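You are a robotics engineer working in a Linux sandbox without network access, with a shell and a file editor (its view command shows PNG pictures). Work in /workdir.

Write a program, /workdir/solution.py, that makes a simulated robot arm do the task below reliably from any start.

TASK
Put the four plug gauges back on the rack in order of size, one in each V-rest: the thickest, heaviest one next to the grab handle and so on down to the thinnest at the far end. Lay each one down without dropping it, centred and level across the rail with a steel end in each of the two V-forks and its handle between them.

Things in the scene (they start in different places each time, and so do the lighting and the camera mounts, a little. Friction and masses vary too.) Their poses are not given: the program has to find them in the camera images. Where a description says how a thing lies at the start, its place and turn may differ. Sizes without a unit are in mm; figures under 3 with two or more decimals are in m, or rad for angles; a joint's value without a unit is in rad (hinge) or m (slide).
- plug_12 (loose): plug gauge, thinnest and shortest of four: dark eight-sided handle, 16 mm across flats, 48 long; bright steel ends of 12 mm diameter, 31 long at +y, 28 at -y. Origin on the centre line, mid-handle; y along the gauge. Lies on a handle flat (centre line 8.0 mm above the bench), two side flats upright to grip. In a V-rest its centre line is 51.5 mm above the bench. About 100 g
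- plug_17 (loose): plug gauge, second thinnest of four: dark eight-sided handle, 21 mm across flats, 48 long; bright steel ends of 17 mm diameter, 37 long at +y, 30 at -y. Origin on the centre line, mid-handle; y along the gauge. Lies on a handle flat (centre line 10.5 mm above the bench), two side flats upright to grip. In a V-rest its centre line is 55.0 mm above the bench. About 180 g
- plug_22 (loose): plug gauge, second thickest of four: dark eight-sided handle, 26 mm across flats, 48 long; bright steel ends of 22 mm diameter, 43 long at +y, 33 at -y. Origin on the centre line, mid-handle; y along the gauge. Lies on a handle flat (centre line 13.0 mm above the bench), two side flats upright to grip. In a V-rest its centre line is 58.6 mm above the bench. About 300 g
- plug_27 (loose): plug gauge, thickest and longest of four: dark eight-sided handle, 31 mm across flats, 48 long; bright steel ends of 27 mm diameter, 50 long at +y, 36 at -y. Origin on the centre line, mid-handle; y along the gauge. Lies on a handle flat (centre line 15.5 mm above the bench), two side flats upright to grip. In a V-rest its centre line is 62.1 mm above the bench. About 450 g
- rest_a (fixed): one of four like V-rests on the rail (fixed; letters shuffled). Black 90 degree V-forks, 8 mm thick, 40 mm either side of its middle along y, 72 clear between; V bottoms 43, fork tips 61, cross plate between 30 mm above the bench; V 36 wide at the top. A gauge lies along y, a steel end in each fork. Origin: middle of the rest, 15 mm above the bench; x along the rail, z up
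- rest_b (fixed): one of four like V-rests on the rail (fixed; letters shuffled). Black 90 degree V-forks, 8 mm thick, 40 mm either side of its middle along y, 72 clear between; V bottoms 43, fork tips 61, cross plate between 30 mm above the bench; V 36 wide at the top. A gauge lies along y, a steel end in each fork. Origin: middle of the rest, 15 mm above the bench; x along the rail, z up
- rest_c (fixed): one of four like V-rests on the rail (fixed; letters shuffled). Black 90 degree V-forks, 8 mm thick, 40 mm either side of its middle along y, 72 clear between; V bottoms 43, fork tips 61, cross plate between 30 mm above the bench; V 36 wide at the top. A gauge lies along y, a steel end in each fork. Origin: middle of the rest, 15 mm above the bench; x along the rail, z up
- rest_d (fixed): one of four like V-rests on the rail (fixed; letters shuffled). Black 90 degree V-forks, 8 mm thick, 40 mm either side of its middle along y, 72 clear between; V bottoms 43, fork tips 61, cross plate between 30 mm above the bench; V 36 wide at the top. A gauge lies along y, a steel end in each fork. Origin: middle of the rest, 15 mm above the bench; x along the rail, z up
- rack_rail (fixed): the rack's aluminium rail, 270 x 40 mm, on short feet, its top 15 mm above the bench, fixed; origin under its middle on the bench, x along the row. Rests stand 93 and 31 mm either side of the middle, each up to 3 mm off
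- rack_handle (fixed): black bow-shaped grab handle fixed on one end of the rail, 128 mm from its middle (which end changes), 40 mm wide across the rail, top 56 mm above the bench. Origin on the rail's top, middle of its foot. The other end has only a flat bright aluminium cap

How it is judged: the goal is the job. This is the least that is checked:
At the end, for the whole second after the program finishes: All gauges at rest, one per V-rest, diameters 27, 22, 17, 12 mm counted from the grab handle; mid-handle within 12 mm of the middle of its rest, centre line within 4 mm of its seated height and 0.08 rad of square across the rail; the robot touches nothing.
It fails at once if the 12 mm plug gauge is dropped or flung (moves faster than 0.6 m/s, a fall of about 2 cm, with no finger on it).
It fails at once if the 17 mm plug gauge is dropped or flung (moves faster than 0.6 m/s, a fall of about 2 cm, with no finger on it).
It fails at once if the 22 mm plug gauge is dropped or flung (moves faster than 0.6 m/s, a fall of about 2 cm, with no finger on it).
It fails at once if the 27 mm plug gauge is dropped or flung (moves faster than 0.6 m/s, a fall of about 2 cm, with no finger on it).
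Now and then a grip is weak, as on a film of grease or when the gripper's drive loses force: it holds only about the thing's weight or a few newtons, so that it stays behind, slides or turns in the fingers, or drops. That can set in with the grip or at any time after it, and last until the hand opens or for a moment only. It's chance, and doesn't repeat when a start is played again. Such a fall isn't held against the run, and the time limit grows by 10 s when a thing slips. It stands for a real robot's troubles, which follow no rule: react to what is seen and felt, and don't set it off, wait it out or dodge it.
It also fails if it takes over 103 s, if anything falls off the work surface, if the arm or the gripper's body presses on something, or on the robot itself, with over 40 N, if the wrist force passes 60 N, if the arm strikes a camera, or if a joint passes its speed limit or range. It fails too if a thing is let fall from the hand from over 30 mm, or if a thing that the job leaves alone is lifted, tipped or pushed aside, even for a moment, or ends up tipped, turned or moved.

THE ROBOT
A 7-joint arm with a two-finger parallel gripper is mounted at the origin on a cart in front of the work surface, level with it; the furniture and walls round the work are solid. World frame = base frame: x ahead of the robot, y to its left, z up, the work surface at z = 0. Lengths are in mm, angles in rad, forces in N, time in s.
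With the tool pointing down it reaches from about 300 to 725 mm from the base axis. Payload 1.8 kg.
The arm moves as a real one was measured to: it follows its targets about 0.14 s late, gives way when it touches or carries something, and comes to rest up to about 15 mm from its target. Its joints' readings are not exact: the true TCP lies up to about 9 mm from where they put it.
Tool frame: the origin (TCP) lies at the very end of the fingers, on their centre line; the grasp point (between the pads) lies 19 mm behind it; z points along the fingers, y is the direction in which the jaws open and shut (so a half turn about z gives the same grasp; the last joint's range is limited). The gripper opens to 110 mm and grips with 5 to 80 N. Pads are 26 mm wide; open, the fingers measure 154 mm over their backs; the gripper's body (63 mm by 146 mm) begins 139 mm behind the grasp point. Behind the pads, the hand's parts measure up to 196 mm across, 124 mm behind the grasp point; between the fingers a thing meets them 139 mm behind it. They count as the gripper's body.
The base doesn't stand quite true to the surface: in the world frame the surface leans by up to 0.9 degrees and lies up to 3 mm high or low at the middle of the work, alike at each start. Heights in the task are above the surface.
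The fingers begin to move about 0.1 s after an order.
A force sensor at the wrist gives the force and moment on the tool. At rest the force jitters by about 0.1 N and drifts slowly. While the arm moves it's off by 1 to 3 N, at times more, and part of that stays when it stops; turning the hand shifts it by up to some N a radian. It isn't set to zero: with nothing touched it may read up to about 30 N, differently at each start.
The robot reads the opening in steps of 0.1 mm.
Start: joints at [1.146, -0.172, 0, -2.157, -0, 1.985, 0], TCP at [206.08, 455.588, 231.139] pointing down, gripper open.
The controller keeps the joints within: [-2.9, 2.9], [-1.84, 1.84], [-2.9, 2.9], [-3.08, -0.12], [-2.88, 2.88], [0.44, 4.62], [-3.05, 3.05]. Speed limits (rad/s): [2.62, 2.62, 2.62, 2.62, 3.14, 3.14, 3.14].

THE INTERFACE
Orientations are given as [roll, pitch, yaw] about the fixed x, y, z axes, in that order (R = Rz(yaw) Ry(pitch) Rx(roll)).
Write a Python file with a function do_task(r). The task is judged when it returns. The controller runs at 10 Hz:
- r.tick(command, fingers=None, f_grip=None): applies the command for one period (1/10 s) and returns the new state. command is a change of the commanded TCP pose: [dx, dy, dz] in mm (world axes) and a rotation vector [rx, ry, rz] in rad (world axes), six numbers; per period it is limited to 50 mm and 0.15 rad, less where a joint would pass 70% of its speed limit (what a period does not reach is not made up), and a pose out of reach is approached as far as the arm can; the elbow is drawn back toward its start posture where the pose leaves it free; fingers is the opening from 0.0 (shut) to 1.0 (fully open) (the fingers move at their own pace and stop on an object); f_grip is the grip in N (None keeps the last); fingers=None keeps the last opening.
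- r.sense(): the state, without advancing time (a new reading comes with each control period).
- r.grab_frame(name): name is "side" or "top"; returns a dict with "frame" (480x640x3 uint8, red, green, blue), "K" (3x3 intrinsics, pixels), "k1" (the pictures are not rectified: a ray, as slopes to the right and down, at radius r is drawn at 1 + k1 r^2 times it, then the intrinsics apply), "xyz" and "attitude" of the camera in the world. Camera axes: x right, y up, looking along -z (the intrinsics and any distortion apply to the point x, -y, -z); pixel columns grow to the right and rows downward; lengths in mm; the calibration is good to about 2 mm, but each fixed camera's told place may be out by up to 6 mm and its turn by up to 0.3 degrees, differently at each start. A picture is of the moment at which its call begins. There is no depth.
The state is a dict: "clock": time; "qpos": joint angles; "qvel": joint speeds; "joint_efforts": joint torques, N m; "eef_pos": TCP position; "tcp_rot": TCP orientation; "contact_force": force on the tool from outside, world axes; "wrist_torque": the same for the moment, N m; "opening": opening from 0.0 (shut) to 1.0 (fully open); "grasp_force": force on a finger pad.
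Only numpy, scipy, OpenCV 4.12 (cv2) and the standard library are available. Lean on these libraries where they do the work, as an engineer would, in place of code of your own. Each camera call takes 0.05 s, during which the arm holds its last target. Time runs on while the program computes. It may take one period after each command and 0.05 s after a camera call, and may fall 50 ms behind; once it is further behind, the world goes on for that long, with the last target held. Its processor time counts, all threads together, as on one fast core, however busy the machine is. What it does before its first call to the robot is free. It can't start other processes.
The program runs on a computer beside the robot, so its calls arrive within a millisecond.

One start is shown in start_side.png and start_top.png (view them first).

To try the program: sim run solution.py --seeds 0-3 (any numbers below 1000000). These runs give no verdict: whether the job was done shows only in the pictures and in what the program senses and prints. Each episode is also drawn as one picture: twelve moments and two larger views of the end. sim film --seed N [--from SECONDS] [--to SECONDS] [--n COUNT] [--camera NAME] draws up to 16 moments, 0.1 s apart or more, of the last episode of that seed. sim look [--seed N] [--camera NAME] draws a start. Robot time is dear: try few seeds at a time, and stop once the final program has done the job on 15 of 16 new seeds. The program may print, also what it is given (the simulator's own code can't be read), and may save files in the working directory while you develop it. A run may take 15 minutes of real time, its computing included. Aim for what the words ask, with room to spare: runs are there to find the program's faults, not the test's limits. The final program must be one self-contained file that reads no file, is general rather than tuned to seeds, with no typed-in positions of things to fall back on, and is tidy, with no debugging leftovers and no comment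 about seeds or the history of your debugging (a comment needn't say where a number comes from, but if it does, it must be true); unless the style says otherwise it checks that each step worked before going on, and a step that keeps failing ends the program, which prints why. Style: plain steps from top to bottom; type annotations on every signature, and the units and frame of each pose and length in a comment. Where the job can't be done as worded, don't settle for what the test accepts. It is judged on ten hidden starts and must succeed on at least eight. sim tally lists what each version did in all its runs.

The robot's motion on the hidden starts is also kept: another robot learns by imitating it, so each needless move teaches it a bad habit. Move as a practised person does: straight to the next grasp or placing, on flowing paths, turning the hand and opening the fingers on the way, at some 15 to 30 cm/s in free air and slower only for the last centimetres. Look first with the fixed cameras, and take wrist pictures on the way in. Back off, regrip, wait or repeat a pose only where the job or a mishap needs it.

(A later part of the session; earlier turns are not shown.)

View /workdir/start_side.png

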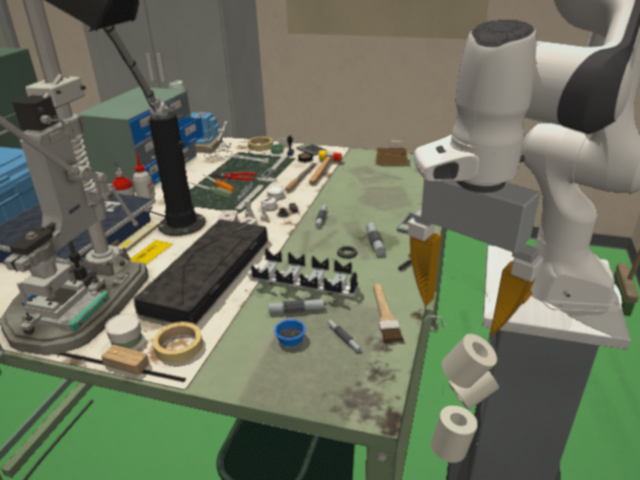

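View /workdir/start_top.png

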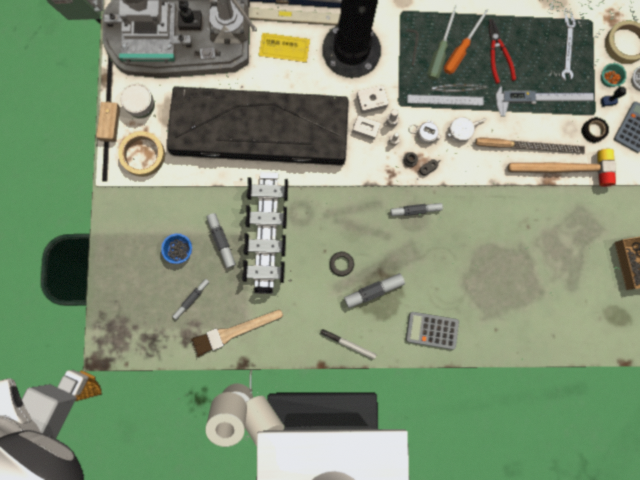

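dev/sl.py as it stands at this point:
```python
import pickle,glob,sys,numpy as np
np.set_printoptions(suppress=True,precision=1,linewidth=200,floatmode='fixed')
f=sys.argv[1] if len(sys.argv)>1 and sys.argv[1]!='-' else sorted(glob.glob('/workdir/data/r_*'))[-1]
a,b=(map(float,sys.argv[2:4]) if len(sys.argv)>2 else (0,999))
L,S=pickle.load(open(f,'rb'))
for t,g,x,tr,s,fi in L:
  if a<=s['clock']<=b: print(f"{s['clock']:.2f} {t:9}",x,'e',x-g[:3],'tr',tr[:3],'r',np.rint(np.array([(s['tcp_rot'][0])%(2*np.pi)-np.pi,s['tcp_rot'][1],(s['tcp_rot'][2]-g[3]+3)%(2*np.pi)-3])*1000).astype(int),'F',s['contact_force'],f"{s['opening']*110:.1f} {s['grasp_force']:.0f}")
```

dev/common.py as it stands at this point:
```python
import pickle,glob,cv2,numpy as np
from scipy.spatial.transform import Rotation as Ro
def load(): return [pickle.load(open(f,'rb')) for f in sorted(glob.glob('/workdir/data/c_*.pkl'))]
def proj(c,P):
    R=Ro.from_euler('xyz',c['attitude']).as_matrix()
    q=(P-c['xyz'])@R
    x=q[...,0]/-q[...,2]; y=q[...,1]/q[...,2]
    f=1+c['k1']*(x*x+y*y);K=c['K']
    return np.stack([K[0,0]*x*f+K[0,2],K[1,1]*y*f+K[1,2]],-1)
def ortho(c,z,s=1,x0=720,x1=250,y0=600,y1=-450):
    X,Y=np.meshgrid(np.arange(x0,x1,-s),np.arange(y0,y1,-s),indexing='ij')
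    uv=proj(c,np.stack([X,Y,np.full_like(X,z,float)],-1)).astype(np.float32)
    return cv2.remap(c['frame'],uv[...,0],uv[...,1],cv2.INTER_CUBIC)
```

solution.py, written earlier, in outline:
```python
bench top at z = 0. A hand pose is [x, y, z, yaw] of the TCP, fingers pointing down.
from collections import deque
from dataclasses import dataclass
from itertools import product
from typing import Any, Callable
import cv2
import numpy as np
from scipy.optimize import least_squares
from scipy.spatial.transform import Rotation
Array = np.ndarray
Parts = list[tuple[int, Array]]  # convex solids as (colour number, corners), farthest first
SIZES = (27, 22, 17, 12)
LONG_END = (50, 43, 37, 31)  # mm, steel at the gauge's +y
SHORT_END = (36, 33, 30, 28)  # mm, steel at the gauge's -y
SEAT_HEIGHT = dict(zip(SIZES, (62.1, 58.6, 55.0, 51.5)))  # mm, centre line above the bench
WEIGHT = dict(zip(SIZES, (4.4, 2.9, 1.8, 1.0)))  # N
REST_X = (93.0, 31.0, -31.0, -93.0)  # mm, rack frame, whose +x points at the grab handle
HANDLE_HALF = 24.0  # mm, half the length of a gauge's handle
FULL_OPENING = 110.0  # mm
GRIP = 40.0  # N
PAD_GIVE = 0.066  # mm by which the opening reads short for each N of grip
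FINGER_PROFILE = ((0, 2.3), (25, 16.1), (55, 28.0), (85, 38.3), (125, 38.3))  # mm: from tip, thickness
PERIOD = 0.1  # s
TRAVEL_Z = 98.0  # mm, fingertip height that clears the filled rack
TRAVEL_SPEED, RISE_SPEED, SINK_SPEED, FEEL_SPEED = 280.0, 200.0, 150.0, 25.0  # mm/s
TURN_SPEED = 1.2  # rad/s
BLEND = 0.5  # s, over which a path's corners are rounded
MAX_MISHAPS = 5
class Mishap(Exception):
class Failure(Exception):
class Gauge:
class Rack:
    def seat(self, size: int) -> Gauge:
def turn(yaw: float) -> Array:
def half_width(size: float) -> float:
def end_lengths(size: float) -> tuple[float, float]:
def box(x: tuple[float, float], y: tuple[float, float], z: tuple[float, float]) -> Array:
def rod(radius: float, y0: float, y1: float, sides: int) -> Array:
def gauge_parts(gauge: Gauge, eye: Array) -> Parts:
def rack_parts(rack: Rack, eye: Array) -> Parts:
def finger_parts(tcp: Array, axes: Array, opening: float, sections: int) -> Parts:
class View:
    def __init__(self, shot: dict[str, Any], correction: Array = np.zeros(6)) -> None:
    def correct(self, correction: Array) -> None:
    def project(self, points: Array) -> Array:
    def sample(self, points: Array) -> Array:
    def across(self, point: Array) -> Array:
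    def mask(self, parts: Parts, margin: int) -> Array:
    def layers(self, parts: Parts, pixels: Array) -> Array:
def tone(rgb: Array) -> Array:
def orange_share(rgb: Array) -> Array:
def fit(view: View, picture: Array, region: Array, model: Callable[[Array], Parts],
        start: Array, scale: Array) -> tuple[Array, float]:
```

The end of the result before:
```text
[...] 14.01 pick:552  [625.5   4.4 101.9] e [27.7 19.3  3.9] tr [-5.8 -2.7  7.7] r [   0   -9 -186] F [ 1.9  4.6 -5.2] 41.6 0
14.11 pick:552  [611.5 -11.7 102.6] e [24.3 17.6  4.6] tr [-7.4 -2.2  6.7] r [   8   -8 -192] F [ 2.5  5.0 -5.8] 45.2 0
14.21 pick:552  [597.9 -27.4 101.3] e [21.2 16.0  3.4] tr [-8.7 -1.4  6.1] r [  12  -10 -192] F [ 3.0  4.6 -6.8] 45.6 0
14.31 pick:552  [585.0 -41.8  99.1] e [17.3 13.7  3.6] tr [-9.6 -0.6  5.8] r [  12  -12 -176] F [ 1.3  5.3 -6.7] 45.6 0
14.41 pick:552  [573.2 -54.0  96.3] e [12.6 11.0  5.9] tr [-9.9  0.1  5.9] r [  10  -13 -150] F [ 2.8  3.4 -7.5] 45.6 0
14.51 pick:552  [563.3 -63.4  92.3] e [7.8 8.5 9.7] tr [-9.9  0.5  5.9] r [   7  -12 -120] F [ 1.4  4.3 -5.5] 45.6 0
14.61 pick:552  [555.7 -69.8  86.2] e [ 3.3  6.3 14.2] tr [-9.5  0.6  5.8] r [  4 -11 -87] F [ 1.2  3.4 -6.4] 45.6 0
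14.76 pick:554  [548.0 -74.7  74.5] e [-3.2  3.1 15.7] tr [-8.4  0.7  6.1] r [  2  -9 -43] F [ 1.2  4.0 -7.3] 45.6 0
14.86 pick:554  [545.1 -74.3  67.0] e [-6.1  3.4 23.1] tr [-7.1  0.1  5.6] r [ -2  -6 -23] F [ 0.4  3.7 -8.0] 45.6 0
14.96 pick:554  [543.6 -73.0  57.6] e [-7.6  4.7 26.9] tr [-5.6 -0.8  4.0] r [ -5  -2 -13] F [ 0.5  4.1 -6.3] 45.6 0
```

```bash
cd /workdir; python3 dev/sl.py - 15 30 | grep -v -E "552|594|550"; cat > dev/sid.py <<'E'
import pickle,glob,sys,numpy as np
from scipy.spatial.transform import Rotation as Ro
from scipy.optimize import least_squares
np.set_printoptions(suppress=True,precision=3,linewidth=200)
DH=[(0,333,0),(0,0,-1),(0,316,1),(82.5,0,1),(-82.5,384,-1),(0,0,1),(88,0,1)]
def jac(q,tcp):
    T=np.eye(4);cols=[]
    for (a,d,al),t in zip(DH,q):
        al*=np.pi/2;ca,sa,c,s=np.cos(al),np.sin(al),np.cos(t),np.sin(t)
        T=T@np.array([[c,-s,0,a],[s*ca,c*ca,-sa,-d*sa],[s*sa,c*sa,ca,d*ca],[0,0,0,1]])
        cols.append(np.r_[np.cross(T[:3,2],tcp-T[:3,3])/1000,T[:3,2]])
    return np.array(cols).T,T
if __name__=='__main__':
  L,S=pickle.load(open(sorted(glob.glob('/workdir/data/r_*'))[0],'rb'))
  rows=[]
  for k in range(1,len(L)):
    t,g,x,tr,s,fi=L[k]; tr=L[k-1][3]
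    sent=g[:3]-(x-s['eef_pos'])+tr[:3]; Rs=Ro.from_rotvec(tr[3:])*Ro.from_euler('xyz',[np.pi,0,g[3]])
    J,T=jac(s['qpos'],s['eef_pos'])
    e=np.r_[(sent-s['eef_pos'])/1000,(Rs*Ro.from_euler('xyz',s['tcp_rot']).inv()).as_rotvec()]
    rows.append((t,s,J,e,np.r_[sent/1000,0,0,g[3]]))
  print((s['eef_pos']-T[:3,3])@T[:3,:3])
  for t,s,J,e,_ in rows[5:110:2]: print(t,'qd',s['qvel'].round(2),'dq',np.linalg.pinv(J)@(e)*1000//1)
E
python3 dev/sid.py
```

View /workdir/pics/film_14_0.png

```text
15.06 pick:554  [543.2 -72.3  45.7] e [-7.9  5.5 25.9] tr [-4.0 -1.9  2.4] r [-6  0 -7] F [ 0.7  5.0 -6.4] 45.6 0
15.16 pick:554  [543.8 -72.6  32.5] e [-7.4  5.1 21.4] tr [-2.5 -2.9  0.8] r [-4  1 -4] F [ 0.2  5.4 -7.9] 45.6 0
15.26 pick:554  [544.4 -73.9  19.7] e [-6.8  3.9 14.9] tr [-1.1 -3.7 -0.2] r [-2  2 -2] F [ 1.2  4.4 -8.4] 45.6 0
15.36 pick:554  [544.3 -75.4   8.6] e [-6.9  2.4  7.9] tr [ 0.2 -4.2 -0.4] r [ 1  2 -1] F [ 1.9  3.6 -8.8] 45.6 0
15.46 pick:563  [543.9 -76.6   0.7] e [-7.3  1.2  2.5] tr [ 1.7 -4.4 -0.1] r [ 3  2 -1] F [ 1.3  5.4 -5.2] 45.6 2
15.56 pick:563  [544.9 -76.6  -0.2] e [-6.3  1.1  4.1] tr [ 2.9 -4.6 -0.2] r [2 2 0] F [-3.4  4.5  0.4] 45.6 4
15.66 pick:574  [544.8 -76.5   0.4] e [-6.3  1.2 -3.5] tr [ 2.9 -4.6 -0.2] r [3 0 0] F [-1.8  4.9 -2.9] 45.6 3
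15.76 pick:574  [547.9 -76.4   2.4] e [-3.3  1.3 -1.6] tr [ 2.9 -4.6 -0.2] r [-1  3  2] F [ 2.8  5.5 -9.6] 22.5 40
15.86 pick:574  [548.6 -76.8   2.3] e [-2.6  0.9 -1.6] tr [ 2.9 -4.6 -0.2] r [-1  3  2] F [  1.6   4.4 -10.2] 22.3 40
17.71 place:597 [521.2  94.5  82.3] e [-6.4 -4.8 13.9] tr [-2.7 -6.8  9.3] r [ 6  3 44] F [  0.9   5.1 -10.2] 22.3 40
17.81 place:597 [520.5  95.1  77.8] e [-7.1 -4.4 17.7] tr [-1.2 -6.2  8.1] r [ 3  2 22] F [ 2.1  4.5 -9.6] 22.3 40
17.91 place:597 [520.8  95.0  71.4] e [-6.8 -4.5 17.6] tr [ 0.1 -5.3  6.5] r [ 0  0 11] F [  2.4   5.4 -10.2] 22.3 40
18.01 place:597 [521.5  95.2  63.7] e [-6.1 -4.3 13.8] tr [ 1.3 -4.5  5.0] r [0 0 5] F [  1.6   5.1 -10.6] 22.3 40
18.11 place:597 [522.5  95.5  56.2] e [-5.1 -4.0  8.7] tr [ 2.4 -3.7  4.1] r [1 0 2] F [  2.1   4.7 -10.6] 22.3 40
18.21 place:610 [524.6  95.5  50.5] e [-2.9 -4.1  5.5] tr [ 3.0 -2.9  3.7] r [-2 -1  0] F [ 3.0  3.6 -9.6] 22.3 40
18.31 place:610 [527.3  95.1  48.0] e [-0.3 -4.5  5.5] tr [ 3.0 -2.0  3.3] r [-7 -4 -1] F [ 4.0  3.4 -7.6] 22.3 40
18.41 place:610 [528.4  94.9  46.8] e [ 0.0 -4.2  6.8] tr [ 3.0 -2.0  3.3] r [-10  -5  -1] F [ 2.0  3.4 -2.4] 22.3 40
18.51 place:610 [528.5  94.9  46.8] e [-0.2 -4.0  9.3] tr [ 3.0 -2.0  3.3] r [-10  -5  -1] F [ 1.4  3.2 -3.2] 22.3 40
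18.61 place:621 [528.5  95.2  47.0] e [-0.1 -3.8 -2.9] tr [ 3.0 -2.0  3.3] r [-10  -5  -1] F [ 0.8  3.3 -5.0] 22.3 40
18.71 place:621 [529.0  96.0  47.6] e [ 0.4 -3.0 -2.4] tr [ 3.0 -2.0  3.3] r [-11  -5   0] F [ 2.4  4.8 -7.3] 33.0 0
21.16 pick:554  [ 546.7 -353.7   68.9] e [-2.6  3.3 12.5] tr [ 9.3  1.0 -0.3] r [ 17   2 -11] F [ 2.2  3.8 -7.1] 41.8 0
21.26 pick:554  [ 548.1 -355.2   58.2] e [-1.1  1.8 16.6] tr [9.5 0.8 0.4] r [19 -1 -4] F [ 3.1  3.8 -6.8] 41.8 0
21.56 pick:554  [ 553.7 -354.8   22.4] e [ 4.5  2.2 12.5] tr [ 7.8 -0.6  0.7] r [17 -2  3] F [ 1.0  5.3 -8.4] 41.8 0
21.66 pick:554  [ 554.2 -355.9   12.6] e [5.0 1.1 8.7] tr [ 6.8 -0.8  0.8] r [15 -2  3] F [ 1.5  5.5 -8.4] 41.8 0
21.76 pick:563  [ 554.2 -357.3    5.3] e [ 4.9 -0.3  5.2] tr [ 5.8 -0.7  1.0] r [14 -2  3] F [ 2.0  5.3 -7.4] 41.8 0
21.86 pick:563  [ 554.4 -358.1    1.8] e [ 5.1 -1.1  4.2] tr [ 4.8 -0.5  1.0] r [11 -3  3] F [ 0.2  6.2 -0.3] 41.8 4
21.96 pick:563  [ 554.5 -358.1    2.1] e [ 5.3 -1.1  7.0] tr [ 3.8 -0.3  0.3] r [ 9 -5  2] F [ 0.1  6.6 -1.4] 41.8 3
22.06 pick:574  [ 555.1 -360.1    0.9] e [ 5.9 -3.1 -3.9] tr [ 3.8 -0.3  0.3] r [ 8 -7  2] F [-0.3  6.0 -2.2] 41.8 3
22.16 pick:574  [ 557.3 -360.4    2.1] e [ 8.0 -3.3 -2.7] tr [ 3.8 -0.3  0.3] r [ 1 -5  2] F [ 2.3  4.8 -8.3] 17.3 42
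22.26 pick:574  [ 557.6 -360.2    2.0] e [ 8.4 -3.2 -2.7] tr [ 3.8 -0.3  0.3] r [ 0 -5  1] F [ 1.6  4.7 -5.7] 17.0 40
24.91 place:597 [575.2  62.2  70.6] e [-6.6 -2.6 13.4] tr [ 1.2 -7.1  3.6] r [-1  0  4] F [  1.9   5.9 -10.0] 17.0 40
25.01 place:597 [576.3  61.5  61.1] e [-5.4 -3.3  9.7] tr [ 2.3 -6.5  3.5] r [1 1 1] F [ 1.8  3.7 -9.8] 17.0 40
25.11 place:597 [577.3  60.2  53.2] e [-4.4 -4.6  5.2] tr [ 3.2 -5.6  3.6] r [ 2  1 -2] F [  2.4   4.5 -10.8] 17.0 40
25.21 place:610 [579.5  59.2  48.5] e [-2.2 -5.6  3.0] tr [ 3.7 -4.4  3.7] r [-1 -1 -3] F [ 3.9  3.5 -8.1] 17.0 40
25.31 place:610 [581.2  59.0  46.9] e [-1.4 -5.4  3.9] tr [ 3.7 -4.4  3.7] r [-5 -2 -4] F [ 3.3  3.7 -7.7] 17.0 40
25.41 place:610 [581.9  59.2  46.4] e [-1.3 -4.8  5.8] tr [ 3.7 -4.4  3.7] r [-7 -3 -4] F [ 2.9  4.2 -7.1] 17.0 40
25.51 place:610 [582.2  59.2  46.1] e [-1.5 -4.6  8.1] tr [ 3.7 -4.4  3.7] r [-8 -2 -3] F [ 2.8  3.6 -5.9] 17.0 40
25.61 place:610 [582.4  59.1  45.8] e [-1.8 -4.4 10.3] tr [ 3.7 -4.4  3.7] r [-9 -2 -3] F [ 2.5  3.7 -4.9] 17.0 40
25.71 place:621 [582.7  59.2  45.9] e [-1.5 -4.3 -3.0] tr [ 3.7 -4.4  3.7] r [-10  -1  -3] F [ 0.3  4.1 -5.8] 17.0 40
25.81 place:621 [583.6  59.7  46.7] e [-0.6 -3.9 -2.2] tr [ 3.7 -4.4  3.7] r [-12  -1  -2] F [ 2.1  4.5 -7.6] 27.9 0
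25.91 stand_clear:630 [585.3  60.1  48.1] e [ 1.2 -3.4 -3.5] tr [ 3.4 -3.8  3.9] r [-15  -3  -1] F [ 2.4  4.7 -7.4] 29.8 0
26.01 stand_clear:630 [586.4  60.3  49.7] e [ 2.2 -3.2 -8.3] tr [ 3.0 -3.1  4.1] r [-15  -2  -1] F [ 1.9  4.4 -7.7] 30.0 0
26.11 stand_clear:630 [587.2  60.5  52.3] e [  3.9  -4.2 -14.7] tr [ 2.4 -2.5  4.7] r [-13   0   0] F [ 2.9  4.0 -7.7] 30.0 0
26.21 stand_clear:630 [587.6  61.3  57.4] e [  8.7  -8.2 -19.2] tr [ 1.6 -1.9  5.9] r [-11   3   2] F [ 2.6  3.7 -9.0] 30.0 0
26.31 stand_clear:630 [586.3  64.2  65.5] e [ 15.0 -13.9 -21.1] tr [ 0.4 -1.3  7.4] r [-10   6   3] F [ 3.3  4.0 -8.8] 30.0 0
26.41 stand_clear:630 [582.5  70.6  76.7] e [ 22.2 -20.1 -19.6] tr [-1.2 -0.4  8.5] r [-9 10  3] F [ 3.9  2.8 -8.3] 30.0 0
26.51 stand_clear:630 [576.7  81.6  89.8] e [ 30.8 -25.3 -12.9] tr [-2.8  0.4  9.1] r [-11  12   3] F [ 4.1  4.4 -7.3] 30.0 0
26.61 stand_clear:630 [566.2  98.5 101.3] e [ 38.0 -28.4  -4.9] tr [-4.4  0.7  8.8] r [-12  11   3] F [ 2.8  4.9 -5.2] 30.0 0
26.81 stand_clear:630 [529.5 144.1 112.7] e [ 38.2 -24.5   1.1] tr [-7.6 -0.5  7.0] r [-8  8  5] F [ 1.0  4.0 -8.3] 30.0 0
26.91 stand_clear:630 [506.6 167.2 114.4] e [ 33.6 -22.3   0.1] tr [-9.1 -1.9  6.2] r [-3 10  6] F [ 1.9  6.5 -8.5] 30.0 0
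27.01 stand_clear:630 [483.7 188.3 115.6] e [ 29.2 -22.0  -1.4] tr [-9.8 -3.3  5.8] r [ 2 13  6] F [ 1.2  3.2 -6.9] 30.0 0
27.11 stand_clear:630 [461.9 207.9 117.0] e [ 25.9 -23.3  -2.7] tr [-9.8 -4.5  5.5] r [ 4 14  6] F [ 4.4  5.6 -8.5] 30.0 0
27.21 stand_clear:630 [441.5 226.8 119.1] e [ 23.9 -25.3  -3.3] tr [-9.4 -5.3  5.5] r [ 5 14  5] F [ 1.3  3.7 -7.4] 30.0 0
27.31 stand_clear:630 [422.5 245.7 121.6] e [ 21.8 -25.6  -3.3] tr [-8.9 -5.6  5.4] r [ 3 12  4] F [ 3.5  5.2 -9.6] 30.0 0
27.41 stand_clear:630 [404.9 264.2 124.3] e [ 17.9 -22.6  -2.6] tr [-8.4 -5.8  5.3] r [0 9 3] F [ 1.7  4.3 -8.0] 30.0 0
27.51 stand_clear:630 [389.9 280.4 126.7] e [ 13.1 -17.9  -1.6] tr [-7.9 -5.7  5.2] r [-3  6  3] F [ 3.3  6.1 -6.0] 30.0 0
27.61 stand_clear:630 [378.3 293.1 128.6] e [  8.4 -13.1  -0.8] tr [-7.4 -5.6  5.0] r [-5  3  4] F [ 2.1  5.6 -6.7] 30.0 0
27.71 stand_clear:630 [370.6 301.6 129.7] e [ 4.3 -8.7 -0.2] tr [-7.0 -5.3  4.9] r [-7  1  3] F [ 1.2  5.6 -7.1] 30.0 0
27.81 stand_clear:630 [366.6 306.2 130.1] e [ 0.9 -4.6  0.1] tr [-6.7 -4.8  4.8] r [-8  1  3] F [ 2.5  5.6 -7.0] 30.0 0
[  0.   -0.  348.3]
pick:552 qd [-0.24  0.5  -0.19  0.23  0.    0.27  0.38] dq [-31. 114. -28.  83.  -1.  24.  75.]
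pick:552 qd [-0.21  0.64 -0.15  0.47  0.    0.15  0.46] dq [-24. 127. -25. 114.  19.   7.  80.]
pick:552 qd [-0.19  0.67 -0.12  0.59  0.12  0.06  0.46] dq [-22. 129. -22. 129.  37.  -5.  76.]
pick:552 qd [-0.18  0.62 -0.06  0.54  0.13  0.05  0.36] dq [-18. 110. -12. 111.  38.  -3.  61.]
pick:552 qd [-0.12  0.46 -0.    0.32  0.08  0.13  0.22] dq [-12.  76.  -2.  68.  32.  10.  39.]
pick:554 qd [-0.02  0.2   0.02  0.    0.02  0.2   0.05] dq [-7. 32.  7. 16. 27. 22. 13.]
pick:554 qd [-0.05  0.15  0.07  0.    0.    0.17  0.02] dq [-9. 18.  8. -3. 27. 27.  4.]
pick:554 qd [-0.06  0.09  0.06 -0.03 -0.    0.14 -0.  ] dq [-10.   1.   8. -18.  25.  26.   2.]
pick:563 qd [-0.06  0.01  0.05 -0.07  0.    0.09 -0.  ] dq [ -8.  -9.   7. -23.  22.  22.   1.]
pick:563 qd [-0.04 -0.01  0.04 -0.03 -0.    0.06  0.  ] dq [ -7.  -8.   6. -23.  19.  21.   1.]
pick:574 qd [-0.03 -0.01  0.03 -0.   -0.   -0.   -0.  ] dq [ -1. -18.   5. -18.  13.   6.   7.]
pick:574 qd [-0.01 -0.    0.01 -0.    0.01  0.   -0.  ] dq [ -1. -17.   3. -18.  11.   5.   8.]
place:594 qd [-0.03 -0.    0.03 -0.    0.   -0.   -0.  ] dq [  2. -34.   0. -18.   6. -12.  11.]
place:594 qd [-0.   -0.08  0.02  0.    0.   -0.12  0.02] dq [  6. -74.  -6. -17.  -4. -52.  15.]
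place:594 qd [-0.02 -0.3   0.01  0.02 -0.06 -0.32 -0.  ] dq [   0. -100.  -10.  -23.  -13.  -65.   -1.]
place:594 qd [-0.13 -0.36  0.01 -0.05 -0.07 -0.26 -0.3 ] dq [ -21. -110.   -5.  -79.  -13.  -23.  -73.]
place:594 qd [-0.28 -0.43 -0.   -0.47 -0.04 -0.   -0.8 ] dq [ -35. -135.   -5. -158.  -15.   24. -132.]
place:594 qd [-0.37 -0.48 -0.02 -0.73 -0.04  0.18 -1.06] dq [ -36. -148.   -8. -183.  -19.   53. -152.]
place:594 qd [-0.31 -0.48 -0.11 -0.7  -0.04  0.19 -1.11] dq [ -32. -143.  -13. -158.  -22.   45. -152.]
place:594 qd [-0.27 -0.44 -0.16 -0.55 -0.05  0.13 -1.12] dq [ -31. -128.  -21. -126.  -25.   33. -155.]
place:594 qd [-0.26 -0.32 -0.19 -0.41 -0.06  0.12 -1.04] dq [ -26.  -97.  -24.  -92.  -27.   31. -137.]
place:594 qd [-0.19 -0.1  -0.12 -0.29 -0.02  0.22 -0.71] dq [-13. -52. -15. -59. -21.  39. -88.]
place:597 qd [-0.04  0.    0.   -0.14  0.    0.16 -0.17] dq [ -2.  -8.  -2.  -8. -11.  27. -29.]
place:597 qd [-0.    0.12  0.02 -0.01  0.    0.16 -0.02] dq [ -2.  12.  -2.   6.  -3.  26. -19.]
place:610 qd [-0.05  0.14  0.05  0.   -0.01  0.14 -0.02] dq [ -4.  10.  -4.  12.   3.  14. -22.]
place:610 qd [-0.08  0.07  0.04  0.01 -0.01  0.08 -0.03] dq [ -3.  15.  -1.  20.  10.   0. -22.]
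place:610 qd [-0.05  0.    0.06  0.01 -0.01 -0.01 -0.  ] dq [ -2.  15.   0.  16.  13.   1. -21.]
place:621 qd [-0.05  0.    0.05  0.02  0.   -0.03 -0.  ] dq [  0. -12.   1.  21.   5. -30. -13.]
pick:550 qd [-0.03  0.    0.06  0.07  0.   -0.05  0.  ] dq [ -2. -17.  -2.  12.   3. -31. -12.]
pick:550 qd [-0.04 -0.04  0.04  0.09  0.   -0.18  0.  ] dq [ -3. -42.  -3.  10.  -2. -54. -12.]
pick:550 qd [-0.02 -0.11  0.06  0.16  0.   -0.28 -0.26] dq [  2. -39.   3.  24.  -4. -62. -55.]
pick:550 qd [-0.   -0.02  0.13  0.25 -0.   -0.25 -0.61] dq [   8.   -1.    9.   48.   -1.  -51. -107.]
pick:552 qd [-0.    0.09  0.18  0.27 -0.   -0.14 -0.91] dq [  13.   61.   14.   79.    6.  -32. -148.]
pick:552 qd [ 0.01  0.35  0.18  0.42 -0.   -0.09 -0.98] dq [  10.   95.   19.  108.    5.  -33. -156.]
pick:552 qd [ 0.03  0.46  0.17  0.54  0.   -0.13 -1.  ] dq [   4.   96.   23.  122.   -4.  -44. -155.]
pick:552 qd [ 0.02  0.43  0.14  0.51 -0.   -0.11 -0.86] dq [   1.   84.   20.  107.  -19.  -39. -126.]
pick:552 qd [ 0.01  0.35  0.08  0.31 -0.06  0.   -0.53] dq [  1.  66.  10.  68. -25. -17. -78.]
pick:554 qd [ 0.02  0.2  -0.    0.02 -0.03  0.16 -0.13] dq [  5.  41.   1.  17. -21.  26. -21.]
pick:554 qd [ 0.01  0.24  0.   -0.   -0.03  0.24 -0.01] dq [  6.  33.  -3.  -1. -20.  38.  -7.]
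pick:554 qd [ 0.    0.19 -0.   -0.02 -0.01  0.21 -0.  ] dq [  6.  13.  -5. -14. -21.  33.  -4.]
pick:563 qd [ 0.02  0.07 -0.02 -0.05 -0.    0.12 -0.  ] dq [  6.  -7.  -6. -20. -21.  22.  -3.]
pick:563 qd [ 0.02  0.   -0.02 -0.    0.   -0.   -0.  ] dq [  6.  -7.  -7. -29. -21.  30.  -2.]
pick:574 qd [ 0.02 -0.01 -0.02 -0.02 -0.02  0.05  0.  ] dq [  5. -25.  -6. -32. -18.  10.  -3.]
place:594 qd [ 0.02  0.   -0.01  0.   -0.    0.   -0.  ] dq [  4. -30.  -5. -31. -16.   5.  -4.]
place:594 qd [ 0.01 -0.06 -0.01 -0.    0.   -0.03 -0.  ] dq [  2. -64.  -3. -40. -13. -24.  -5.]
place:594 qd [ 0.   -0.27 -0.01 -0.   -0.   -0.29 -0.  ] dq [  1. -94.  -1. -39.  -8. -54.  -5.]
place:594 qd [-0.   -0.38 -0.08 -0.    0.   -0.35  0.06] dq [ -4. -81. -11. -31.   5. -48.  32.]
place:594 qd [-0.   -0.22 -0.22  0.    0.04 -0.21  0.43] dq [-14. -49. -24. -31.  22. -21.  77.]
place:594 qd [-0.11 -0.03 -0.26 -0.04  0.09  0.    0.67] dq [-22. -31. -35. -39.  32.   0. 108.]
place:594 qd [-0.2   0.   -0.24 -0.05  0.11  0.    0.71] dq [-22. -22. -36. -24.  35.   0. 117.]
place:594 qd [-0.2   0.   -0.21 -0.    0.11 -0.    0.75] dq [-19.  -2. -34.   6.  37.  -7. 121.]
place:594 qd [-0.19  0.04 -0.16  0.03  0.1  -0.    0.69] dq [-18.  32. -27.  42.  37. -12. 108.]
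place:594 qd [-0.16  0.18 -0.06  0.12  0.09  0.03  0.46] dq [-13.  55. -13.  50.  35.   5.  73.]
```

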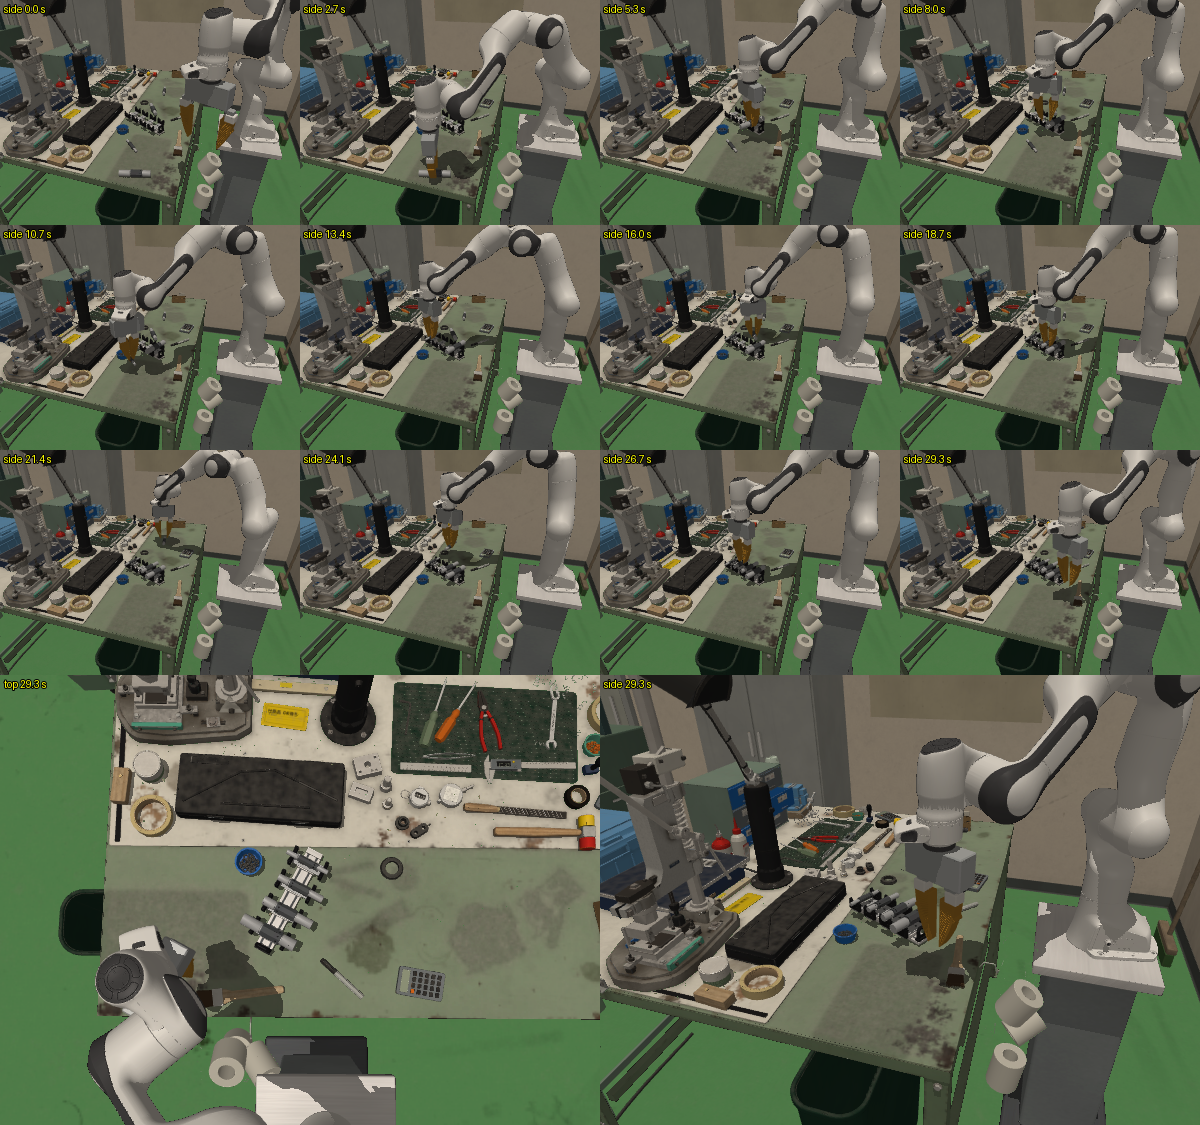

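```bash
cd /workdir; cat > dev/sur.py <<'E'
import pickle,glob,sys,numpy as np
from scipy.spatial.transform import Rotation as Ro
from scipy.optimize import least_squares
from sid import DH
np.set_printoptions(suppress=True,precision=3,linewidth=200)
def fk(q):
    T=np.eye(4);Z=[];O=[]
    for (a,d,al),t in zip(DH,q):
        al*=np.pi/2;ca,sa,c,s=np.cos(al),np.sin(al),np.cos(t),np.sin(t)
        T=T@np.array([[c,-s,0,a],[s*ca,c*ca,-sa,-d*sa],[s*sa,c*sa,ca,d*ca],[0,0,0,1]]);Z.append(T[:3,2]);O.append(T[:3,3])
    p=T[:3,3]+348.3*T[:3,2];Z=np.array(Z)
    return p,T[:3,:3],np.vstack([np.cross(Z,p-np.array(O)).T/1000,Z.T])
Q0=np.array([1.146,-.172,0,-2.157,0,1.985,0])
def ik(q,p,R,k):
    J=fk(q)[2]; q=q+k*(np.eye(7)-np.linalg.pinv(J)@J)@(Q0-q)
    for _ in range(3):
        p0,R0,J=fk(q); q=q+np.linalg.pinv(J)@np.r_[(p-p0)/1000,Ro.from_matrix(R@R0.T).as_rotvec()]
    return q
if __name__=='__main__':
  L,S=pickle.load(open(sorted(glob.glob('/workdir/data/r_*'))[0],'rb'))
  print(fk(Q0)[:2])
  sent=[]
  for k in range(len(L)):
    t,g,x,tr,s,fi=L[k]; tr=L[k-1][3] if k else np.zeros(6)
    sent.append((g[:3]-(x-s['eef_pos'])+tr[:3],(Ro.from_rotvec(tr[3:])*Ro.from_euler('xyz',[np.pi,0,g[3]])).as_matrix()))
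  Q=np.array([l[4]['qpos'] for l in L]);V=np.array([l[4]['qvel'] for l in L])
  best=None
  for kk in(.01,.02,.03,.05,.08,.12,.2):
    q=Q0.copy();C=[]
    for p,R in sent: q=ik(q,p,R,kk);C.append(q)
    C=np.array(C); e=(C-Q-.14*V)[:,2].std(); print(kk,e)
    if best is None or e<best[0]: best=(e,C)
  C=best[1]; D=C-Q; A=np.gradient(V,axis=0)/.1
  for j in range(7):
    m=abs(V[:,j])>.03
    X=np.c_[V[:,j],np.sign(V[:,j]),A[:,j],np.ones(len(V))][m]; w=np.linalg.lstsq(X,D[m,j],rcond=None)[0]
    X2=np.c_[V,np.tanh(V/.02),A[:,j],np.ones(len(V))][m]; w2=np.linalg.lstsq(X2,D[m,j],rcond=None)[0]
    print(j,m.sum(),w,'res',(X@w-D[m,j]).std().round(4),'full',w2,(X2@w2-D[m,j]).std().round(4))
E
python3 dev/sur.py
cat > dev/chk.py <<'E'
import sys,time; sys.path.insert(0,'/workdir')
from common import *
import solution as S
np.set_printoptions(suppress=True,precision=1,linewidth=200)
L,SH=pickle.load(open(sorted(glob.glob('/workdir/data/r_*'))[int(sys.argv[1])],'rb'))
top,side=S.View(SH[0][2]),S.View(SH[1][2]); rack=S.find_rack(top); G=S.find_gauges(top,rack,4); c=S.line_up_side_camera(side,rack,G)
o=[]
for n,st,f in SH[2:]:
    if n!='side': continue
    v=S.View(f,c); tcp=st['eef_pos']; ax=Ro.from_euler('xyz',st['tcp_rot']).as_matrix(); op=st['opening']*110; ac=v.across(tcp)
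    pic=S.orange_share(v.rgb); sh=np.zeros(2)
    for m in (8,4): sh,q=S.fit(v,pic,v.mask(S.finger_parts(tcp+sh@ac,ax,op,3),m),lambda s:S.finger_parts(tcp+s@ac,ax,op,5),sh,np.ones(2))
    from sur import fk
    print(tcp,sh,round(q,2),'vel',ac@(fk(st['qpos'])[2]@st['qvel'])[:3]*1000,ac[1].round(2))
    cc=v.project(tcp+[0,0,40]); k=np.linalg.norm(v.eye-tcp)/260; M=np.array([[k,0,200-k*cc[0]],[0,k,200-k*cc[1]]])
    im=cv2.warpAffine(f['frame'][:,:,::-1],M,(400,400),flags=cv2.INTER_CUBIC)
    for _,q in S.finger_parts(tcp+sh@ac,ax,op,5): cv2.polylines(im,[cv2.convexHull(np.rint(v.project(q)@M[:,:2].T+M[:,2]).astype(np.int32))],True,(0,0,255))
    o.append(im)
o+=[o[0]*0]*(-len(o)%5)
cv2.imwrite('/workdir/dev/o.png',np.vstack([np.hstack(o[i:i+5]) for i in range(0,len(o),5)]))
E
python3 dev/chk.py 0
```

View /workdir/dev/o.png

```text
(array([206.038, 455.497, 231.136]), array([[ 0.412,  0.911,  0.   ],
       [ 0.911, -0.412,  0.   ],
       [ 0.   ,  0.   , -1.   ]]))
0.01 0.11786927623686502
0.02 0.11034938249801914
0.03 0.11379199545096069
0.05 0.12645543165597473
0.08 0.14227208976869793
0.12 0.15515937940875296
0.2 0.1676875290519882
0 170 [0.008 0.11  0.015 0.278] res 0.0819 full [ 0.347  0.238 -0.665 -0.291  1.128 -0.186 -0.019  0.148  0.012  0.079  0.034 -0.049 -0.025 -0.1    0.018  0.3  ] 0.0477
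1 182 [ 0.205  0.016  0.011 -0.004] res 0.017 full [-0.07   0.148  0.038  0.031 -0.199  0.006  0.009  0.005  0.021  0.004  0.007  0.018 -0.002 -0.001  0.018 -0.003] 0.0114
2 166 [-0.613  0.054  0.006 -0.264] res 0.1016 full [-0.059  0.185  0.391  0.    -0.27  -0.136 -0.054 -0.114 -0.009 -0.028 -0.034  0.007  0.02   0.096 -0.066 -0.296] 0.0641
3 147 [ 0.216  0.012  0.016 -0.003] res 0.0132 full [-0.027 -0.024  0.006  0.212 -0.005  0.058  0.006  0.004  0.011  0.002  0.015  0.004  0.001 -0.004  0.013 -0.002] 0.0048
4 94 [-0.531  0.052 -0.053  0.073] res 0.0581 full [-0.125  0.256 -0.087 -0.225 -0.784 -0.313  0.037  0.001  0.06   0.029 -0.031  0.051 -0.01  -0.014 -0.028  0.075] 0.0358
5 182 [ 0.131  0.01   0.014 -0.011] res 0.0124 full [ 0.046  0.037 -0.038 -0.056  0.108  0.092 -0.006 -0.002  0.002  0.    -0.008 -0.009  0.005  0.002  0.011 -0.009] 0.007
6 158 [ 0.128  0.029  0.001 -0.034] res 0.0366 full [ 0.024 -0.274  0.078  0.302  0.154  0.354  0.125  0.003 -0.033 -0.019  0.001  0.004  0.009  0.02   0.001 -0.032] 0.0275
[206.59  455.586 230.97 ] [-5.254 -1.221] 0.99 vel [-0.291 -1.491] [ 0.01 -0.6   0.8 ]
[457.051 467.073  89.158] [-1.975 -1.326] 0.29 vel [-112.323  -91.808] [ 0.25 -0.62  0.74]
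[468.101 149.537  91.313] [ 0.573 -1.239] 0.69 vel [34.046 -9.909] [ 0.15 -0.51  0.85]
[548.984 286.051  94.603] [-0.144 -0.472] 0.95 vel [-72.275 -93.424] [ 0.23 -0.53  0.82]
[627.559  51.328  84.177] [ 2.13  -2.314] 0.92 vel [-16.567 -65.905] [ 0.18 -0.45  0.87]
[555.882 -64.367  92.749] [ 2.141 -2.058] 0.98 vel [ 74.287 -53.921] [ 0.13 -0.44  0.89]
[523.851  93.319  94.393] [ 1.247 -1.072] 0.8 vel [ -1.897 -77.578] [ 0.16 -0.48  0.86]
[ 548.615 -338.48    90.052] [ 3.059 -4.454] 0.91 vel [ 20.808 -34.275] [ 0.09 -0.38  0.92]
[572.653  64.372  92.726] [ 1.945 -0.976] 0.88 vel [ -35.381 -111.775] [ 0.17 -0.46  0.87]
```

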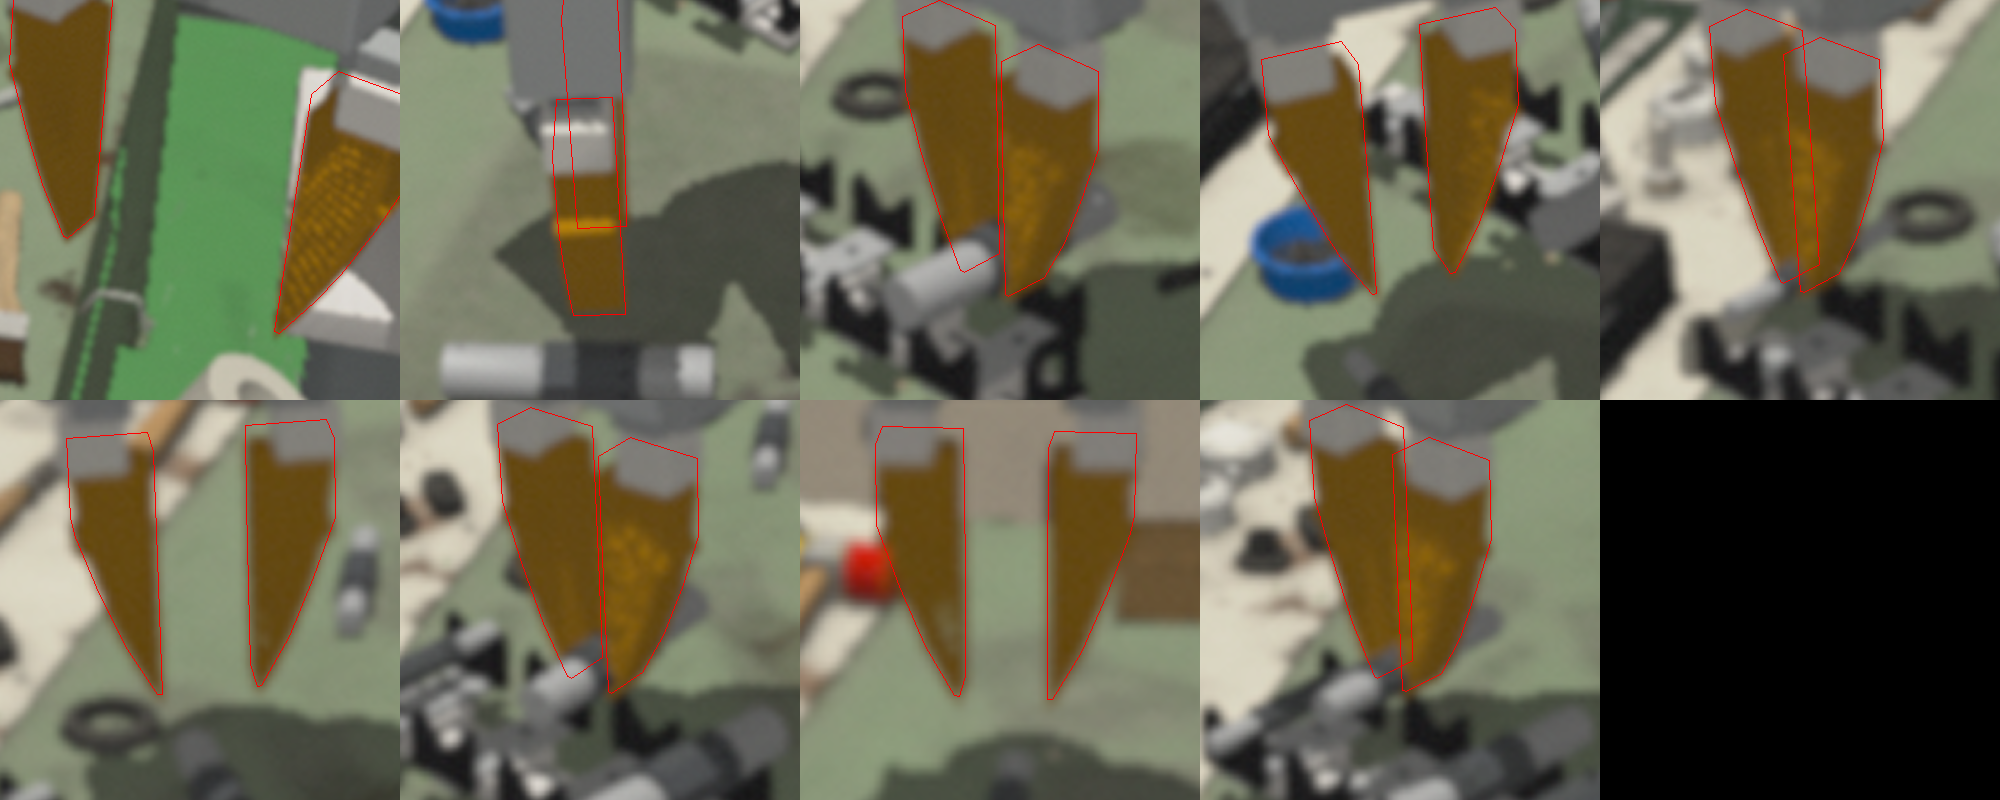

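```bash
cd /workdir; cat > dev/sur2.py <<'E'
import pickle,glob,numpy as np
from sur import *
# params (log): Kq7 Kx2 Dq7 Dx2 f7 Mq7 Mx ; linear: bias7
P0=np.r_[np.log([40,30,50,25,35,25,10,400,15, 4,6,5,5,3,2,1,37,2, .8,1.,.7,.9,.7,.5,.2, .6,.8,.4,.4,.1,.1,.05,2]),np.zeros(7)]
def mats(P,J):
    E=np.exp(P[:,:33]); A=J[:3].T@J[:3]; B=J[3:].T@J[3:]; I=np.eye(7)
    K=E[:,:7,None]*I+E[:,7,None,None]*A+E[:,8,None,None]*B
    D=E[:,9:16,None]*I+E[:,16,None,None]*A+E[:,17,None,None]*B
    M=E[:,25:32,None]*I+E[:,32,None,None]*A
    return K,D,M,E[:,18:25]
def adv(P,J,q,v,c0,c1,n,w=0,h=.01):
    K,D,M,f=mats(P,J); A=M/h+D+h*K; I=np.eye(7)
    for i in range(n):
        c=c0+(c1-c0)*min(1,(i+1)/10)
        b=np.einsum('pij,pj->pi',M/h,v)+np.einsum('pij,pj->pi',K,c-q)+P[:,33:]-J[2]*w
        for _ in range(2): v=np.linalg.solve(A+(f/np.sqrt(v*v+.003**2))[:,:,None]*I,b[...,None])[...,0]
        q=q+h*v
    return q,v
def load(f):
  L,S=pickle.load(open(f,'rb')); R=[]
  for k in range(len(L)):
    t,g,x,tr,s,fi=L[k]
    if len(tr)>6: p,Rs=tr[6:9],Ro.from_rotvec(tr[9:12])
    else:
      tr=L[k-1][3] if k else np.zeros(6); p=g[:3]-(x-s['eef_pos'])+tr[:3]; Rs=Ro.from_rotvec(tr[3:])*Ro.from_euler('xyz',[np.pi,0,g[3]])
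    c=ik(s['qpos'],p,Rs.as_matrix(),0); J=fk(s['qpos'])[2]; c=c+(np.eye(7)-np.linalg.pinv(J)@J)@s['qvel']*.2
    w={28:4.4,27:4.4,22:2.9,17:1.8,11:1,12:1,13:1}.get(int(s['opening']*110),0)*(s['grasp_force']>30)
    R.append((t,s,J,c,w))
  return R
def replay(P,R):
    out=[];q=None
    for k in range(1,len(R)):
        t,s,J,c,w=R[k]; ln=int(t.split(':')[1])
        if ln in(563,574,610,621): q=None; continue
        if q is None: q=np.tile(R[k-1][1]['qpos'],(len(P),1)); v=np.tile(R[k-1][1]['qvel'],(len(P),1))
        q,v=adv(P,J,q,v,R[k-1][3],c,int(round((s['clock']-R[k-1][1]['clock'])*100)),w) if s['clock']-R[k-1][1]['clock']<.12 else adv(P,J,*adv(P,J,q,v,R[k-1][3],R[k-1][3],5,w),R[k-1][3],c,10,w)
        out.append((q-s['qpos'])@J.T*[1000,1000,1000,200,200,200])
    return np.stack(out,1)
if __name__=='__main__':
    R=load(sorted(glob.glob('/workdir/data/r_*'))[0]); P=P0.copy()
    def res(P): return np.c_[replay(P,R).reshape(len(P),-1),(P-P0)*3]
    def jac(p):
        r=res(np.vstack([p,p+.02*np.eye(len(p))])); return (r[1:]-r[0]).T/.02
    print(replay(P[None],R)[0].std(0))
    o=least_squares(lambda p:res(p[None])[0],P,jac,max_nfev=20,loss='soft_l1')
    print(np.exp(o.x[:33]),o.x[33:],replay(o.x[None],R)[0].std(0)); np.save('/workdir/dev/P.npy',o.x)
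E
time OMP_NUM_THREADS=1 python3 dev/sur2.py
```

```text
[4.056 4.639 3.741 1.054 1.527 3.281]
[ 96.351  49.136 243.717  14.725 137.663  67.123  13.108 248.232  25.053  14.742   9.172  43.048   5.199   3.174   7.931   1.494  17.961   3.863   0.571   1.429   0.742   0.678   4.164   1.037
   0.606   0.924   1.378   1.613   0.23    0.094   0.608   0.154   4.394] [ 0.423  0.981 -0.169 -0.155 -0.361  0.3   -0.054] [1.206 1.116 1.553 0.377 0.479 0.366]

real	0m8.493s
user	0m8.316s
sys	0m0.088s
```

```bash
cd /workdir; cat > dev/tune.py <<'E'
import sys; sys.path.insert(0,'/workdir')
from sur2 import *
import solution as S
from multiprocessing import Pool
P=np.load('/workdir/dev/P.npy')[None]
def path(g,legs,B):
    poses=np.array([g]+[p for p,_ in legs]); m=np.diff(poses,axis=0)
    sp=np.maximum(np.linalg.norm(m[:,:3],axis=1)/[s for _,s in legs],abs(m[:,3])/1.2); kn=np.append(0,np.cumsum(sp+1e-3))
    t=np.arange(.1,kn[-1]+B+.1,.1)[:,None]-np.linspace(0,B,11)
    return np.stack([np.interp(t,kn,c).mean(1) for c in poses.T],1)
def run(c):
    kp,ki,fast,lag,creep,sink,kr=c
    rng=np.random.default_rng(0); q=Q0[None].copy(); v=q*0; qc=Q0.copy(); g=np.r_[fk(Q0)[0],1.146]; I=np.zeros(6); e=np.zeros(6); H=[g]*4; out=[];T=0;mx=[];vz=[]
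    for n in range(24):
        if n%2==0: tg=np.array([rng.uniform(400,620),rng.choice([-1,1])*rng.uniform(150,380)+60,0,g[3]+rng.uniform(-1.4,1.4)]); w=0
        else: tg=np.array([rng.uniform(460,670),rng.uniform(0,130),45,1.57+rng.uniform(-.5,.5)]); w=rng.choice([1,1.8,2.9,4.4])
        at=lambda b,z:np.array([b[0],b[1],z,b[3]]); m=0
        for g in path(g,[(at(g,max(g[2],98)),200),(at(tg,98),280),(at(tg,tg[2]+creep),sink),(at(tg,tg[2]-25),28)],.5):
            tr=I+np.r_[[kp]*3,[kr]*3]*e
            p,R,J=fk(q[0]); c1=ik(qc,g[:3]+tr[:3],(Ro.from_rotvec(tr[3:])*S.pointing_down(g[3])).as_matrix(),.02)
            q,v=adv(P,J,q,v,qc,c1,10,w); qc=c1; H=H[1:]+[g]; T+=1
            p0=p;p,R,J=fk(q[0]); due=np.array([np.interp(3-lag,range(4),[h[i] for h in H]) for i in range(4)])
            e=np.r_[np.clip(due[:3]-p,-8,8),np.clip((S.pointing_down(due[3])*Ro.from_matrix(R).inv()).as_rotvec(),-.02,.02)]
            slow=np.linalg.norm((H[-1]-H[-3])[:2])<12
            I=I+np.r_[[ki]*3,[.12]*3]*e if slow else I*fast[0]+np.r_[[fast[1]]*3,[.05]*3]*e
            if p[2]<tg[2]+25 and np.linalg.norm((p-tg[:3])[:2])<30: m=max(m,np.linalg.norm((p-tg[:3])[:2]))
            if p[2]<tg[2]+1 and np.linalg.norm((p-tg[:3])[:2])<30: break
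        out.append(np.linalg.norm((p-tg[:3])[:2])); mx.append(m); vz.append(p0[2]-p[2]); g=at(g,p[2]+3); H=[g]*4; e=e*0
        for _ in range(3):
            c1=ik(qc,g[:3]+I[:3],(Ro.from_rotvec(I[3:])*S.pointing_down(g[3])).as_matrix(),.02); q,v=adv(P,J,q,v,qc,c1,10,w); qc=c1
    return c,np.r_[np.sqrt(np.mean(np.square(out))),max(out),np.mean(mx),max(mx),max(vz),T/24]
if __name__=='__main__':
    from itertools import product
    C=[(0,.2,(1,.2),1.4,10,150,0)]+list(product((0,.5,1.,1.5),(.2,.35,.5),((1,.2),(.7,0),(.9,.1)),(1.7,),(12,20),(130,),(0,.6)))
    with Pool(4) as p: R=p.map(run,C)
    print(R[0])
    for c,r in sorted(R,key=lambda x:x[1][0])[:25]: print(c,r.round(1))
E
time OMP_NUM_THREADS=1 python3 dev/tune.py
```

```text
((0, 0.2, (1, 0.2), 1.4, 10, 150, 0), array([ 5.479,  7.503,  6.301, 10.141,  6.493, 27.083]))
(1.0, 0.2, (0.7, 0), 1.7, 20, 130, 0.6) [ 0.8  1.8  2.3  4.1  4.5 30.6]
(0.5, 0.2, (0.7, 0), 1.7, 20, 130, 0.6) [ 0.9  2.2  2.8  6.1  3.9 30.9]
(1.0, 0.35, (0.7, 0), 1.7, 20, 130, 0.6) [ 1.   1.7  2.4  4.1  5.  30.5]
(1.0, 0.2, (0.9, 0.1), 1.7, 20, 130, 0.6) [ 1.   1.9  2.5  4.   4.8 30.8]
(1.0, 0.35, (0.9, 0.1), 1.7, 20, 130, 0.6) [ 1.   1.7  2.6  4.   5.4 30.7]
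(1.0, 0.2, (0.7, 0), 1.7, 20, 130, 0) [ 1.1  1.9  2.6  4.2  4.2 30.5]
(0.5, 0.35, (0.7, 0), 1.7, 20, 130, 0.6) [ 1.1  2.4  3.   6.1  4.6 30.9]
(1.0, 0.35, (1, 0.2), 1.7, 20, 130, 0.6) [ 1.2  1.9  3.3  5.3  5.5 30.8]
(0.5, 0.35, (0.9, 0.1), 1.7, 20, 130, 0.6) [ 1.2  2.2  3.1  5.4  5.1 30.8]
(1.0, 0.35, (0.7, 0), 1.7, 20, 130, 0) [ 1.3  2.3  2.9  4.3  4.9 30.4]
(0.5, 0.2, (0.9, 0.1), 1.7, 20, 130, 0.6) [ 1.3  2.6  3.2  5.8  4.1 31. ]
(1.0, 0.5, (0.7, 0), 1.7, 20, 130, 0.6) [ 1.3  2.5  2.7  4.1  6.2 30.5]
(1.0, 0.2, (0.9, 0.1), 1.7, 20, 130, 0) [ 1.3  2.8  2.9  4.4  4.4 30.8]
(1.0, 0.35, (0.9, 0.1), 1.7, 20, 130, 0) [ 1.3  2.5  3.1  5.2  5.  30.6]
(1.0, 0.2, (0.7, 0), 1.7, 12, 130, 0.6) [ 1.3  2.6  2.5  4.9  4.9 28.4]
(1.5, 0.2, (0.7, 0), 1.7, 20, 130, 0.6) [ 1.4  2.9  2.7  4.7  6.3 30.7]
(1.0, 0.5, (0.9, 0.1), 1.7, 20, 130, 0.6) [ 1.4  2.4  2.8  4.2  6.2 30.5]
(0.5, 0.5, (0.7, 0), 1.7, 20, 130, 0.6) [ 1.4  3.1  3.1  5.8  6.2 30.5]
(1.0, 0.5, (0.7, 0), 1.7, 20, 130, 0) [ 1.4  3.   3.2  6.4  5.6 30.5]
(1.0, 0.2, (1, 0.2), 1.7, 20, 130, 0.6) [ 1.4  2.3  3.6  5.6  5.  31.2]
(1.0, 0.35, (0.7, 0), 1.7, 12, 130, 0.6) [ 1.4  2.3  2.6  4.9  5.6 28.3]
(0.5, 0.5, (0.9, 0.1), 1.7, 20, 130, 0.6) [ 1.4  2.5  3.2  5.2  6.  30.5]
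(0, 0.2, (0.7, 0), 1.7, 20, 130, 0.6) [ 1.4  2.5  3.5  9.8  3.9 31.3]
(1.5, 0.2, (0.9, 0.1), 1.7, 20, 130, 0.6) [ 1.5  2.8  3.   5.3  6.8 31.1]
(0.5, 0.35, (1, 0.2), 1.7, 20, 130, 0.6) [ 1.5  2.6  3.9  6.6  5.3 30.9]

real	1m15.151s
user	4m26.064s
sys	0m0.168s
```

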